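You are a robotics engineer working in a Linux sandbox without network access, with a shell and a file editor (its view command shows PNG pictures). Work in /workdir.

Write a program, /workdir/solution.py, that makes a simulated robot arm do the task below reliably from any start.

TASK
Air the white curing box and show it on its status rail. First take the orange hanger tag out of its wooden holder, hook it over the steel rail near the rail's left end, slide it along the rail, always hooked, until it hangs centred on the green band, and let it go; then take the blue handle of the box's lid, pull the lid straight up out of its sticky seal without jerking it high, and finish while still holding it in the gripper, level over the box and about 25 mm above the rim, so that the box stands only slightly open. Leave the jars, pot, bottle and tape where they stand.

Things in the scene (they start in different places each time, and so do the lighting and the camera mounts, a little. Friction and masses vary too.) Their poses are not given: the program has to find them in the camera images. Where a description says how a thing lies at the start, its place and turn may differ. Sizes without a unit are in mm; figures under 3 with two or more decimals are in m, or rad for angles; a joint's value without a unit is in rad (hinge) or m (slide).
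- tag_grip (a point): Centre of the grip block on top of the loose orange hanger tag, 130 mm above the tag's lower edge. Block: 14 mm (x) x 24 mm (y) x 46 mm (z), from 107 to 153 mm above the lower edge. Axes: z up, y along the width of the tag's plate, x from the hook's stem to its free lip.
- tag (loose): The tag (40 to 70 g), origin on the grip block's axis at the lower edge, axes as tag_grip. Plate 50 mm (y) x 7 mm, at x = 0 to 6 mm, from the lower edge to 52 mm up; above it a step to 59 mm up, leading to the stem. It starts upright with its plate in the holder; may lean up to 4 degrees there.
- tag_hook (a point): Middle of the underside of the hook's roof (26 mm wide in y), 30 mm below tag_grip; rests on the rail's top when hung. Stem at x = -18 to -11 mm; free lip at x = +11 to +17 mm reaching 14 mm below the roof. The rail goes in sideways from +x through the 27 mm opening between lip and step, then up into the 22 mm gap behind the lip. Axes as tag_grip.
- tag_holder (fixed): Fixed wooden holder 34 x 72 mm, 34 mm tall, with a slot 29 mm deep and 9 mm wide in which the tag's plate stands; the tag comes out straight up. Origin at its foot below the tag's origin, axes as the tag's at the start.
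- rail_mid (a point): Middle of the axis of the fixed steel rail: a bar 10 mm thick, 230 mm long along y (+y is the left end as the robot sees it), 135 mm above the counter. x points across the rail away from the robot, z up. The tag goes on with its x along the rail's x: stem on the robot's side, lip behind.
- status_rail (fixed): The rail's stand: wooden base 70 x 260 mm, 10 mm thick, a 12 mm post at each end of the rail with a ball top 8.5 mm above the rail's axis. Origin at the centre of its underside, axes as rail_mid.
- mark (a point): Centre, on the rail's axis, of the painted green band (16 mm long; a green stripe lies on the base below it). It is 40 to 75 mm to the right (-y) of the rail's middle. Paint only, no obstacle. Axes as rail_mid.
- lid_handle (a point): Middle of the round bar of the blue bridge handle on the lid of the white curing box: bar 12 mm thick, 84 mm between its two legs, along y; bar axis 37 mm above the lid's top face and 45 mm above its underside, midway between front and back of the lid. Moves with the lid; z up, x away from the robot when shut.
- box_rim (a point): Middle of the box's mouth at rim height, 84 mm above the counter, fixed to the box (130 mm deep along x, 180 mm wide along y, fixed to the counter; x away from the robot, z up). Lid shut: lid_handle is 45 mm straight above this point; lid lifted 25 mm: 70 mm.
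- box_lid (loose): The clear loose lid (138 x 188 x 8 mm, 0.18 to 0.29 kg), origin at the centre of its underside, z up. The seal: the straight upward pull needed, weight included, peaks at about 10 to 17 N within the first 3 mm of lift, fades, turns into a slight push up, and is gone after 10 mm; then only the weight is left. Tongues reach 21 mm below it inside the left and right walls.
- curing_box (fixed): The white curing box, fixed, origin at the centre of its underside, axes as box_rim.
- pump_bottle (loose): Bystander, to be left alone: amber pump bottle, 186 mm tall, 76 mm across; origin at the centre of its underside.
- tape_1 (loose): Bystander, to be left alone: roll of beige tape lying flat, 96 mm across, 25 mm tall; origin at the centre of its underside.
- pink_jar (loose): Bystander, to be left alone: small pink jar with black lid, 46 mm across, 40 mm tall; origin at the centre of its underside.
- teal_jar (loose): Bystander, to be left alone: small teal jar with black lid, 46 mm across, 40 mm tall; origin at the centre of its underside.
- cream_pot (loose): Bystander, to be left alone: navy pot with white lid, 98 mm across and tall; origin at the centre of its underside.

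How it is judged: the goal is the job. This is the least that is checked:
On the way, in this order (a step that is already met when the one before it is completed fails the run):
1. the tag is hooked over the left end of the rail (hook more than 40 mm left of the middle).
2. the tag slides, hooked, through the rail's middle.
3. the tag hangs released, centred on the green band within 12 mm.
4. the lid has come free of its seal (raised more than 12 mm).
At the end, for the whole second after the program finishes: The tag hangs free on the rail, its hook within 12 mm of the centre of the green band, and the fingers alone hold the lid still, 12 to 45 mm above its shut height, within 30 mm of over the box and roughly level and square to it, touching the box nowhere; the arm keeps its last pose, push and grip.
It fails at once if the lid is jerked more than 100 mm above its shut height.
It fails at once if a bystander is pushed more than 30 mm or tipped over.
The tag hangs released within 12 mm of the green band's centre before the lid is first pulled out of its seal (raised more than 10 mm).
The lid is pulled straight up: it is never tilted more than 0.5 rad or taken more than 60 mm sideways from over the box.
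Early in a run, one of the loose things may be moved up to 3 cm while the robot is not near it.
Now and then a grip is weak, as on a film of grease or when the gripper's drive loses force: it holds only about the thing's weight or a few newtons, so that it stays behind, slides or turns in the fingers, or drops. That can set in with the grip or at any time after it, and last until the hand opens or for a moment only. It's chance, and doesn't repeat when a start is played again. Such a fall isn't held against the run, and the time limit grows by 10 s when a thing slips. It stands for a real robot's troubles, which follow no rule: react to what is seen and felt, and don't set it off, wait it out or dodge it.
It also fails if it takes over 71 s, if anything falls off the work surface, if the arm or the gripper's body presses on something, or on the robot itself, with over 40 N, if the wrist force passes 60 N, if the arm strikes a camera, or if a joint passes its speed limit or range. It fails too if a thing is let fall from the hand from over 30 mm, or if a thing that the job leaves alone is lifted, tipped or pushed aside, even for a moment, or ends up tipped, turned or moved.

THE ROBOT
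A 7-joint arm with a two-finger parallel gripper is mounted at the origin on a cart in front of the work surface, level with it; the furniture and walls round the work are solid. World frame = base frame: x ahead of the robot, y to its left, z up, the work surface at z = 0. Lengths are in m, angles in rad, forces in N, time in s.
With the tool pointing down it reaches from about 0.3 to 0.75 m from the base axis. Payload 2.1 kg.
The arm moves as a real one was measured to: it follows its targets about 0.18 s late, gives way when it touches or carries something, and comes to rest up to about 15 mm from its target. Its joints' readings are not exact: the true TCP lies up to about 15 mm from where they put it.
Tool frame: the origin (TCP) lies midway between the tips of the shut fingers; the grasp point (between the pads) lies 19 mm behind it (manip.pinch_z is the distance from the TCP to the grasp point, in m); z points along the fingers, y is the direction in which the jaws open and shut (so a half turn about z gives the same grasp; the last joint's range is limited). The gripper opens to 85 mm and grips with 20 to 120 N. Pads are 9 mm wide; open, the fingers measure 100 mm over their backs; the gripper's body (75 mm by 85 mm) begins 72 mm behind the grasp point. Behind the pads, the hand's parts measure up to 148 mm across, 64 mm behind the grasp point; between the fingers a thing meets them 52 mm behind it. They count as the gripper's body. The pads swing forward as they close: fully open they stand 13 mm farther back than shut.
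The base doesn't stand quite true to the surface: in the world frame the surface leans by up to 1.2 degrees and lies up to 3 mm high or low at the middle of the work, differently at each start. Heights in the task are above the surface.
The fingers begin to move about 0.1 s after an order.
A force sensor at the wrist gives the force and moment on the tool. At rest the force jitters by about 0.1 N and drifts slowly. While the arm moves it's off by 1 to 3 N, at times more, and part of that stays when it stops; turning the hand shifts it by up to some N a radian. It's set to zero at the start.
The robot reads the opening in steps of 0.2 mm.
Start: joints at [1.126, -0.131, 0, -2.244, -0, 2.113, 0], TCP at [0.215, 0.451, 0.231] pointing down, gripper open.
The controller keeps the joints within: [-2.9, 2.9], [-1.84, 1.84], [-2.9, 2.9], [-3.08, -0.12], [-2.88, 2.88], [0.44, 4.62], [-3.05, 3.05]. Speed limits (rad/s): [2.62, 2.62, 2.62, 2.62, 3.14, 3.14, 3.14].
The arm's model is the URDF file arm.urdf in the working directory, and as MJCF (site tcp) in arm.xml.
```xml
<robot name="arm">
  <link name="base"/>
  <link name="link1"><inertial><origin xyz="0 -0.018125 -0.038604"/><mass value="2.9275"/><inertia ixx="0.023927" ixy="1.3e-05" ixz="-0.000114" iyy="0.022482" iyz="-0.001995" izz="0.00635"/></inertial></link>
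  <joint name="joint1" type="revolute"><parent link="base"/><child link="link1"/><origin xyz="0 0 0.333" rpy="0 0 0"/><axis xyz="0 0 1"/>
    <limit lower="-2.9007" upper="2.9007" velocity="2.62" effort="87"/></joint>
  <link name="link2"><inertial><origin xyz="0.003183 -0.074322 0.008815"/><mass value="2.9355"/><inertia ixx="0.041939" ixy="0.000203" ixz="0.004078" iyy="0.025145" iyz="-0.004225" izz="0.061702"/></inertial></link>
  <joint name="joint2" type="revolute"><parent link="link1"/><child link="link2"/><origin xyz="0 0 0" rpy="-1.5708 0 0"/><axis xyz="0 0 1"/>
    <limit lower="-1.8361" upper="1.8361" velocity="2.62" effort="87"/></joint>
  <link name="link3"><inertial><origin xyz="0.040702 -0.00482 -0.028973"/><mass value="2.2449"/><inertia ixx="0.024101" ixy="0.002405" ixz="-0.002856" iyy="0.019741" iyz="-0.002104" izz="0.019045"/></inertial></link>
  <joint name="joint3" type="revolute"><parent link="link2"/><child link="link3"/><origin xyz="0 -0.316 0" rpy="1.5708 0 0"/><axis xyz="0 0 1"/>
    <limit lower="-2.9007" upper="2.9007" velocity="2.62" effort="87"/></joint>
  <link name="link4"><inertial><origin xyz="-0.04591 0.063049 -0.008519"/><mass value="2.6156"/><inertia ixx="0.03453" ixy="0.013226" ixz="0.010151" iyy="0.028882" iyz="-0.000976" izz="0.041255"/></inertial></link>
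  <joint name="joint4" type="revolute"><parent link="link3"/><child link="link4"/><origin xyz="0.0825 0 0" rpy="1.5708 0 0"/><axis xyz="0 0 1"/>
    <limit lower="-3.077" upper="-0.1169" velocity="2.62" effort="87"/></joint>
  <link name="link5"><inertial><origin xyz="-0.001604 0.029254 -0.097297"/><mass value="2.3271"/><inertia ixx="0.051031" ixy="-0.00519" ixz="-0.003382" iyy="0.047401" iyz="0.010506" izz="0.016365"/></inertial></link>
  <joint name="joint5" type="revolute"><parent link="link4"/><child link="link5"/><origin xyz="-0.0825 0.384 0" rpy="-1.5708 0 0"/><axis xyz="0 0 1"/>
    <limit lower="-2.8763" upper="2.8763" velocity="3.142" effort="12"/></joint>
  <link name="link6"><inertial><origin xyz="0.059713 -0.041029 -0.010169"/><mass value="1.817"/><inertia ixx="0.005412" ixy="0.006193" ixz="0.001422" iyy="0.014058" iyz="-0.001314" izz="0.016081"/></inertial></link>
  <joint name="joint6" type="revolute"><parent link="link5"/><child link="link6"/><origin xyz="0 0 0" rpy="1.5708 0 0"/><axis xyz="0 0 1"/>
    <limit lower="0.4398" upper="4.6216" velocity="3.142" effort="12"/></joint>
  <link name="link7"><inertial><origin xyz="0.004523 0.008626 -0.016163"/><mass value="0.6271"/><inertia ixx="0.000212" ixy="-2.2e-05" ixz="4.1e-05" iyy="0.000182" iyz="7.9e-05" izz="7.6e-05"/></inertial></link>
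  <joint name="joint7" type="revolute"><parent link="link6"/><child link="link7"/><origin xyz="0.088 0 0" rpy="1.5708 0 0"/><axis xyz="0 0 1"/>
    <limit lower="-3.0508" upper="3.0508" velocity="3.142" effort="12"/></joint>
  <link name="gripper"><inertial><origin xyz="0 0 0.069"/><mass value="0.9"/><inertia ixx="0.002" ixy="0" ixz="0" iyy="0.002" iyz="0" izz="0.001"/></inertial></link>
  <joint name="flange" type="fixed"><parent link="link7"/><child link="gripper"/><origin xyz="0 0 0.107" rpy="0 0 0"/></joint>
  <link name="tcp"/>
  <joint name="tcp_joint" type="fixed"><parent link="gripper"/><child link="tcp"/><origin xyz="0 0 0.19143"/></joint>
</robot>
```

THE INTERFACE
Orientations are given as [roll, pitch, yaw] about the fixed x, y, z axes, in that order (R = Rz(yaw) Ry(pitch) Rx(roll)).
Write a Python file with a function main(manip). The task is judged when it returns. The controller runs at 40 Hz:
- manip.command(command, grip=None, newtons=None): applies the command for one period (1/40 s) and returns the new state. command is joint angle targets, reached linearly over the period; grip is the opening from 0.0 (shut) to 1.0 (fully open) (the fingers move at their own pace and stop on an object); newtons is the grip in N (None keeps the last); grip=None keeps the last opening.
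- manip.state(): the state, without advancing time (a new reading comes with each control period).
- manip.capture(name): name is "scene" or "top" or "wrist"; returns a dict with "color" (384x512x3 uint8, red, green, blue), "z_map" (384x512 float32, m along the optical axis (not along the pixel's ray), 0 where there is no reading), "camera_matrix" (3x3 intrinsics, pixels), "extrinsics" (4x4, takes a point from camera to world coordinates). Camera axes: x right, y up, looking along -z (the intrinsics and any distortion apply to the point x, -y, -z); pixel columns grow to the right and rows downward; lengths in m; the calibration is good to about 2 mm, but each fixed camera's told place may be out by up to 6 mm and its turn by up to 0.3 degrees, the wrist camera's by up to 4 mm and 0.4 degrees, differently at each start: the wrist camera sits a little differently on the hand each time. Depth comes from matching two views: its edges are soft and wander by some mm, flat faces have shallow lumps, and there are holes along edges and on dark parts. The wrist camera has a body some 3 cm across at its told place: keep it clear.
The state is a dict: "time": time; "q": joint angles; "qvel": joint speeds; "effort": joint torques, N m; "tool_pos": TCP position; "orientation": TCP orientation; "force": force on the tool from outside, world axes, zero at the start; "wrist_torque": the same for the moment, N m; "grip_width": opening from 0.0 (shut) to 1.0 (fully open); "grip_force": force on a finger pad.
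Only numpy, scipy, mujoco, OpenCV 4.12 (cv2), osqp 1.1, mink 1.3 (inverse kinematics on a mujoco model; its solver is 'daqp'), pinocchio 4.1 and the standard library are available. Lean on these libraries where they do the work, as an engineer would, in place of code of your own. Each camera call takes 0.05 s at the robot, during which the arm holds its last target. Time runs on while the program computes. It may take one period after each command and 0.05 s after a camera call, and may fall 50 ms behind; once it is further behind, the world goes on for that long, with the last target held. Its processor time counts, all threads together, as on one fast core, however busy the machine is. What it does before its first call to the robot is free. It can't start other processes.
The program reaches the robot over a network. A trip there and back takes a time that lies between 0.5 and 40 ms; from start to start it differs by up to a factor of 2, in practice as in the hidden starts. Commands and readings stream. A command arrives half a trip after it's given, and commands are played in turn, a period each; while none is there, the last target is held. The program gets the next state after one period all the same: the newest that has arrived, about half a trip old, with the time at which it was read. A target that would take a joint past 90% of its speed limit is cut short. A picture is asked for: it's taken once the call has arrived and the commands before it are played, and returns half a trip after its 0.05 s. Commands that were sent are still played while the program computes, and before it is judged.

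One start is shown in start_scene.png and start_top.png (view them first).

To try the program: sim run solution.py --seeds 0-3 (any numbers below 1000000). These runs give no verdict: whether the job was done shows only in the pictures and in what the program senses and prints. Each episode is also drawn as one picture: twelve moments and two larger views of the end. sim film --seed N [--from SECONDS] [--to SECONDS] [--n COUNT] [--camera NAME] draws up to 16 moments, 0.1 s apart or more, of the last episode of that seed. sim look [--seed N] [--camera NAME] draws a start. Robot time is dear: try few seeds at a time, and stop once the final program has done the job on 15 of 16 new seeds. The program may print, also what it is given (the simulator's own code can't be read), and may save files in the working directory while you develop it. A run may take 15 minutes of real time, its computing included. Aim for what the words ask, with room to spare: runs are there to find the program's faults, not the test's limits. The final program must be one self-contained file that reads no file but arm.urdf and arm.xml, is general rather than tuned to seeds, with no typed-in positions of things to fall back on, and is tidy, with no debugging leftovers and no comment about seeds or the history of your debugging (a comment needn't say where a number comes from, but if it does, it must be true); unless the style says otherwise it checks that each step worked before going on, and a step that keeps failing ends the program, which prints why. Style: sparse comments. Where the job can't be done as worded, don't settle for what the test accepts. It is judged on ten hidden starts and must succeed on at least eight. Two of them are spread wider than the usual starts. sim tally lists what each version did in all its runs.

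View /workdir/start_scene.png

View /workdir/start_top.png

```bash
cd /workdir; ls -la; cat arm.xml; sim --help; nproc
```

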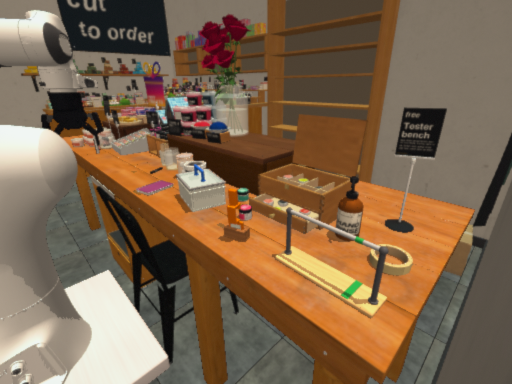

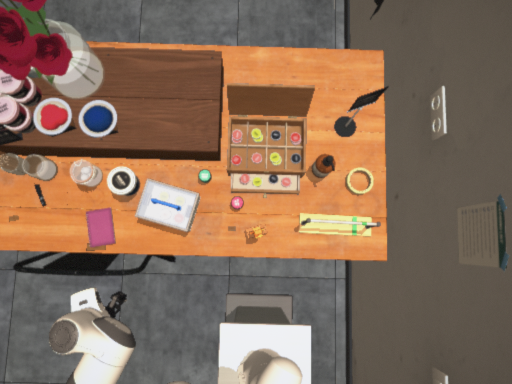

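```text
total 544
drwxr-xr-x  3 agent agent   4096 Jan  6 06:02 .
drwxr-xr-x 23 root  root    4096 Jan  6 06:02 ..
-rw-r--r--  1 agent agent   3549 Jan  1  1970 arm.urdf
-rw-r--r--  1 agent agent   2522 Jan  1  1970 arm.xml
drwxr-xr-x  2 agent agent   4096 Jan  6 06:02 pics
-rw-r--r--  1 agent agent 267603 Jan  1  1970 start_scene.png
-rw-r--r--  1 agent agent 265255 Jan  1  1970 start_top.png
<mujoco model="arm">
  <compiler angle="radian" eulerseq="XYZ"/>
  <worldbody>
    <body name="link1" pos="0 0 0.333" euler="0 0 0">
      <joint name="joint1" axis="0 0 1" range="-2.9007 2.9007" armature="0.0347"/>
      <inertial pos="0 -0.018125 -0.038604" mass="2.9275" fullinertia="0.023927 0.022482 0.00635 1.3e-05 -0.000114 -0.001995"/>
      <body name="link2" pos="0 0 0" euler="-1.5708 0 0">
        <joint name="joint2" axis="0 0 1" range="-1.8361 1.8361" armature="0.0878"/>
        <inertial pos="0.003183 -0.074322 0.008815" mass="2.9355" fullinertia="0.041939 0.025145 0.061702 0.000203 0.004078 -0.004225"/>
        <body name="link3" pos="0 -0.316 0" euler="1.5708 0 0">
          <joint name="joint3" axis="0 0 1" range="-2.9007 2.9007" armature="0.0958"/>
          <inertial pos="0.040702 -0.00482 -0.028973" mass="2.2449" fullinertia="0.024101 0.019741 0.019045 0.002405 -0.002856 -0.002104"/>
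          <body name="link4" pos="0.0825 0 0" euler="1.5708 0 0">
            <joint name="joint4" axis="0 0 1" range="-3.077 -0.1169" armature="0.032"/>
            <inertial pos="-0.04591 0.063049 -0.008519" mass="2.6156" fullinertia="0.03453 0.028882 0.041255 0.013226 0.010151 -0.000976"/>
            <body name="link5" pos="-0.0825 0.384 0" euler="-1.5708 0 0">
              <joint name="joint5" axis="0 0 1" range="-2.8763 2.8763" armature="0.0621"/>
              <inertial pos="-0.001604 0.029254 -0.097297" mass="2.3271" fullinertia="0.051031 0.047401 0.016365 -0.00519 -0.003382 0.010506"/>
              <body name="link6" pos="0 0 0" euler="1.5708 0 0">
                <joint name="joint6" axis="0 0 1" range="0.4398 4.6216" armature="0.0664"/>
                <inertial pos="0.059713 -0.041029 -0.010169" mass="1.817" fullinertia="0.005412 0.014058 0.016081 0.006193 0.001422 -0.001314"/>
                <body name="link7" pos="0.088 0 0" euler="1.5708 0 0">
                  <joint name="joint7" axis="0 0 1" range="-3.0508 3.0508" armature="0.021"/>
                  <inertial pos="0.004523 0.008626 -0.016163" mass="0.6271" fullinertia="0.000212 0.000182 7.6e-05 -2.2e-05 4.1e-05 7.9e-05"/>
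                  <body name="gripper" pos="0 0 0.107" euler="0 0 0">
                    <inertial pos="0 0 0.069" mass="0.9" diaginertia="0.002 0.002 0.001"/>
                    <site name="tcp" pos="0 0 0.19143"/>
                  </body>
                </body>
              </body>
            </body>
          </body>
        </body>
      </body>
    </body>
  </worldbody>
</mujoco>usage: sim [-h] {run,look,film,tally} ...

positional arguments:
  {run,look,film,tally}

options:
  -h, --help            show this help message and exit
4
```

```bash
cd /workdir; for c in run look film tally; do sim $c --help; done; sim look --seed 1 --camera wrist; sim look --seed 1 --camera top; sim look --seed 2; ls pics
```

```text
usage: sim run [-h] [--seeds SEEDS] [--film] program

positional arguments:
  program

options:
  -h, --help     show this help message and exit
  --seeds SEEDS
  --film
usage: sim look [-h] [--seed SEED] [--camera CAMERA]

options:
  -h, --help       show this help message and exit
  --seed SEED
  --camera CAMERA
usage: sim film [-h] [--seed SEED] [--from START] [--to STOP] [--n N]
                [--camera CAMERA]

options:
  -h, --help       show this help message and exit
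  --seed SEED
  --from START
  --to STOP
  --n N
  --camera CAMERA
usage: sim tally [-h] [program]

positional arguments:
  program

options:
  -h, --help  show this help message and exit
picture: /workdir/pics/look_1.png
picture: /workdir/pics/look_2.png
picture: /workdir/pics/look_3.png
look_1.png
look_2.png
look_3.png
```

View /workdir/pics/look_1.png

View /workdir/pics/look_2.png

View /workdir/pics/look_3.png

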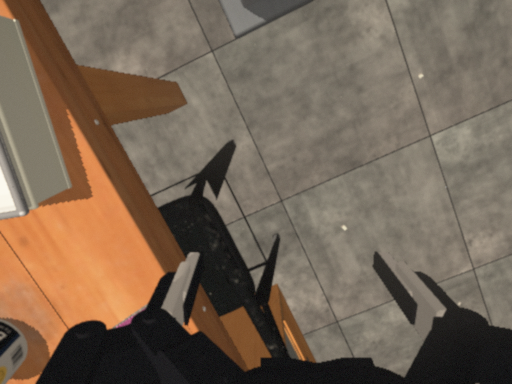

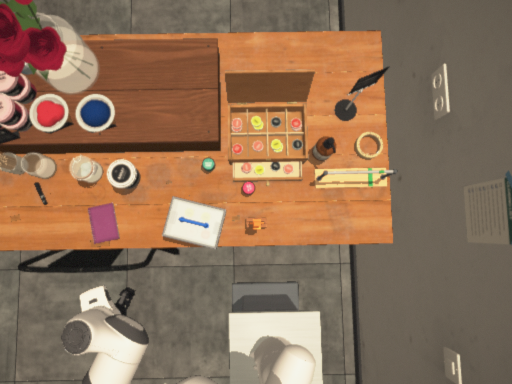

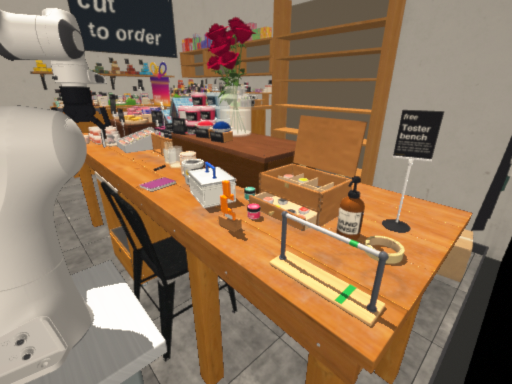

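```bash
cd /workdir; mkdir -p dev data; cat > dev/grab.py <<'E'
import pickle, numpy as np, time, os
def main(manip):
    d={n:manip.capture(n) for n in ("top","scene","wrist")}
    d['state']=manip.state()
    d['top2']=manip.capture('top')
    k=len([f for f in os.listdir('/workdir/data') if f.startswith('g')])
    pickle.dump(d,open('/workdir/data/g%d.pkl'%int(time.time()*1000%1e9),'wb'))
    np.set_printoptions(precision=4,suppress=True)
    print(d['state'], manip.pinch_z, [a for a in dir(manip) if a[0]!='_'])
    for n in ("top","scene","wrist"): print(n,d[n]['camera_matrix'],d[n]['extrinsics'],d[n].keys())
E
time sim run dev/grab.py --seeds 0-5 | head -70; ls data pics
```

```text
seed 0: ran (1.59 s)
  peaks (forces smoothed over 0.04 s; joint_speed as a share of its limit): {'wrist_N': 0.04, 'joint_speed': 0.0}
  printed:
    {'time': 0.2083, 'q': array([ 1.126 , -0.1277, -0.    , -2.2435,  0.    ,  2.1125,  0.    ]), 'qvel': array([-0.0021,  0.0003, -0.0023,  0.0009,  0.0033, -0.0013, -0.0011]), 'effort': array([ -0.1351, -27.2211,  -0.2708,  23.3006,   0.6779,   2.4305,
            -0.0044]), 'tool_pos': array([0.215 , 0.4511, 0.2297]), 'orientation': array([-3.1416,  0.0033,  1.126 ]), 'force': array([-0.0444,  0.0346,  0.0224]), 'wrist_torque': array([-0.0059, -0.0022,  0.0042]), 'grip_force': 0.0, 'grip_width': 1.0010538641686182} 0.0187 ['MotionError', 'capture', 'command', 'pinch_z', 'state']
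    top [[421.3945   0.     250.3801]
     [  0.     421.3945 188.7345]
     [  0.       0.       1.    ]] [[ 0.0026  0.9902 -0.1397  0.4019]
     [-1.      0.0013 -0.0094  0.085 ]
     [-0.0091  0.1397  0.9902  1.5139]
     [ 0.      0.      0.      1.    ]] dict_keys(['color', 'z_map', 'camera_matrix', 'extrinsics'])
    scene [[260.324    0.     257.3813]
     [  0.     260.324  190.6546]
     [  0.       0.       1.    ]] [[ 0.7248  0.2688 -0.6344  0.0428]
     [-0.6879  0.2307 -0.6882 -0.5104]
     [-0.0387  0.9352  0.3521  0.4019]
     [ 0.      0.      0.      1.    ]] dict_keys(['color', 'z_map', 'camera_matrix', 'extrinsics'])
    wrist [[346.7808   0.     253.9308]
     [  0.     346.7808 190.9467]
     [  0.       0.       1.    ]] [[-0.9027 -0.4132 -0.1196  0.198 ]
     [ 0.4302 -0.8664 -0.2536  0.3696]
     [ 0.0011 -0.2804  0.9599  0.4015]
     [ 0.      0.      0.      1.    ]] dict_keys(['color', 'z_map', 'camera_matrix', 'extrinsics'])
seed 1: ran (1.59 s)
  peaks (forces smoothed over 0.04 s; joint_speed as a share of its limit): {'wrist_N': 0.05, 'joint_speed': 0.0}
  printed:
    {'time': 0.2083, 'q': array([ 1.126 , -0.1277, -0.    , -2.2435, -0.    ,  2.1125,  0.    ]), 'qvel': array([ 0.    , -0.0002, -0.0004, -0.0003, -0.    ,  0.0016, -0.0025]), 'effort': array([ -0.398 , -26.7358,  -0.5675,  23.4449,   0.6752,   2.4763,
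             0.0055]), 'tool_pos': array([0.215 , 0.4511, 0.2297]), 'orientation': array([3.1416, 0.0033, 1.126 ]), 'force': array([-0.0829,  0.0309, -0.0104]), 'wrist_torque': array([-0.0016,  0.005 ,  0.0007]), 'grip_force': 0.0, 'grip_width': 1.0010538641686182} 0.0187 ['MotionError', 'capture', 'command', 'pinch_z', 'state']
    top [[421.3945   0.     250.3801]
     [  0.     421.3945 188.7345]
     [  0.       0.       1.    ]] [[-0.0191  0.9947 -0.1009  0.4261]
     [-0.9998 -0.0185  0.007   0.0928]
     [ 0.0051  0.1011  0.9949  1.5093]
     [ 0.      0.      0.      1.    ]] dict_keys(['color', 'z_map', 'camera_matrix', 'extrinsics'])
    scene [[260.324    0.     257.3813]
     [  0.     260.324  190.6546]
     [  0.       0.       1.    ]] [[ 0.7246  0.2668 -0.6354  0.0657]
     [-0.689   0.2607 -0.6763 -0.4871]
     [-0.0148  0.9278  0.3727  0.4175]
     [ 0.      0.      0.      1.    ]] dict_keys(['color', 'z_map', 'camera_matrix', 'extrinsics'])
    wrist [[346.7808   0.     253.9308]
     [  0.     346.7808 190.9467]
     [  0.       0.       1.    ]] [[-0.9027 -0.4132 -0.1196  0.198 ]
     [ 0.4302 -0.8664 -0.2536  0.3696]
     [ 0.0011 -0.2804  0.9599  0.4015]
     [ 0.      0.      0.      1.    ]] dict_keys(['color', 'z_map', 'camera_matrix', 'extrinsics'])
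seed 2: ran (1.58 s)
  peaks (forces smoothed over 0.04 s; joint_speed as a share of its limit): {'wrist_N': 0.06, 'joint_speed': 0.0}
  printed:
    {'time': 0.2083, 'q': array([ 1.126 , -0.1277,  0.    , -2.2435,  0.    ,  2.1125, -0.    ]), 'qvel': array([ 0.0007,  0.0006, -0.001 ,  0.0004,  0.0027,  0.0019, -0.001 ]), 'effort': array([ -0.076 , -27.3299,  -0.199 ,  23.2621,   0.6752,   2.4236,
             0.001 ]), 'tool_pos': array([0.215 , 0.4511, 0.2297]), 'orientation': array([3.1416, 0.0033, 1.126 ]), 'force': array([-0.0307, -0.0316,  0.0162]), 'wrist_torque': array([-0.0097,  0.0051,  0.0064]), 'grip_force': 0.0, 'grip_width': 1.0010538641686182} 0.0187 ['MotionError', 'capture', 'command', 'pinch_z', 'state']
    top [[421.3945   0.     250.3801]
     [  0.     421.3945 188.7345]
     [  0.       0.       1.    ]] [[-0.0292  0.9897 -0.1401  0.382 ]
     [-0.9994 -0.0318 -0.0164  0.0624]
     [-0.0207  0.1395  0.99    1.534 ]
     [ 0.      0.      0.      1.    ]] dict_keys(['color', 'z_map', 'camera_matrix', 'extrinsics'])
    scene [[260.324    0.     257.3813]
     [  0.     260.324  190.6546]
     [  0.       0.       1.    ]] [[ 0.7277  0.2487 -0.6393  0.0366]
     [-0.6859  0.2588 -0.6801 -0.5119]
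     [-0.0037  0.9334  0.3589  0.4034]
     [ 0.      0.      0.      1.    ]] dict_keys(['color', 'z_map', 'camera_matrix', 'extrinsics'])
    wrist [[346.7808   0.     253.9308]
     [  0.     346.7808 190.9467]
     [  0.       0.       1.    ]] [[-0.9027 -0.4132 -0.1196  0.198 ]
     [ 0.4302 -0.8664 -0.2536  0.3696]
     [ 0.0011 -0.2804  0.9599  0.4015]
     [ 0.      0.      0.      1.    ]] dict_keys(['color', 'z_map', 'camera_matrix', 'extrinsics'])
seed 3: ran (1.6 s)
data:
g215436647.pkl
g215436813.pkl
g215438801.pkl
g215439113.pkl
g215462069.pkl
g215462703.pkl

pics:
look_1.png
look_2.png
look_3.png

real	0m41.704s
user	0m0.068s
sys	0m0.022s
```

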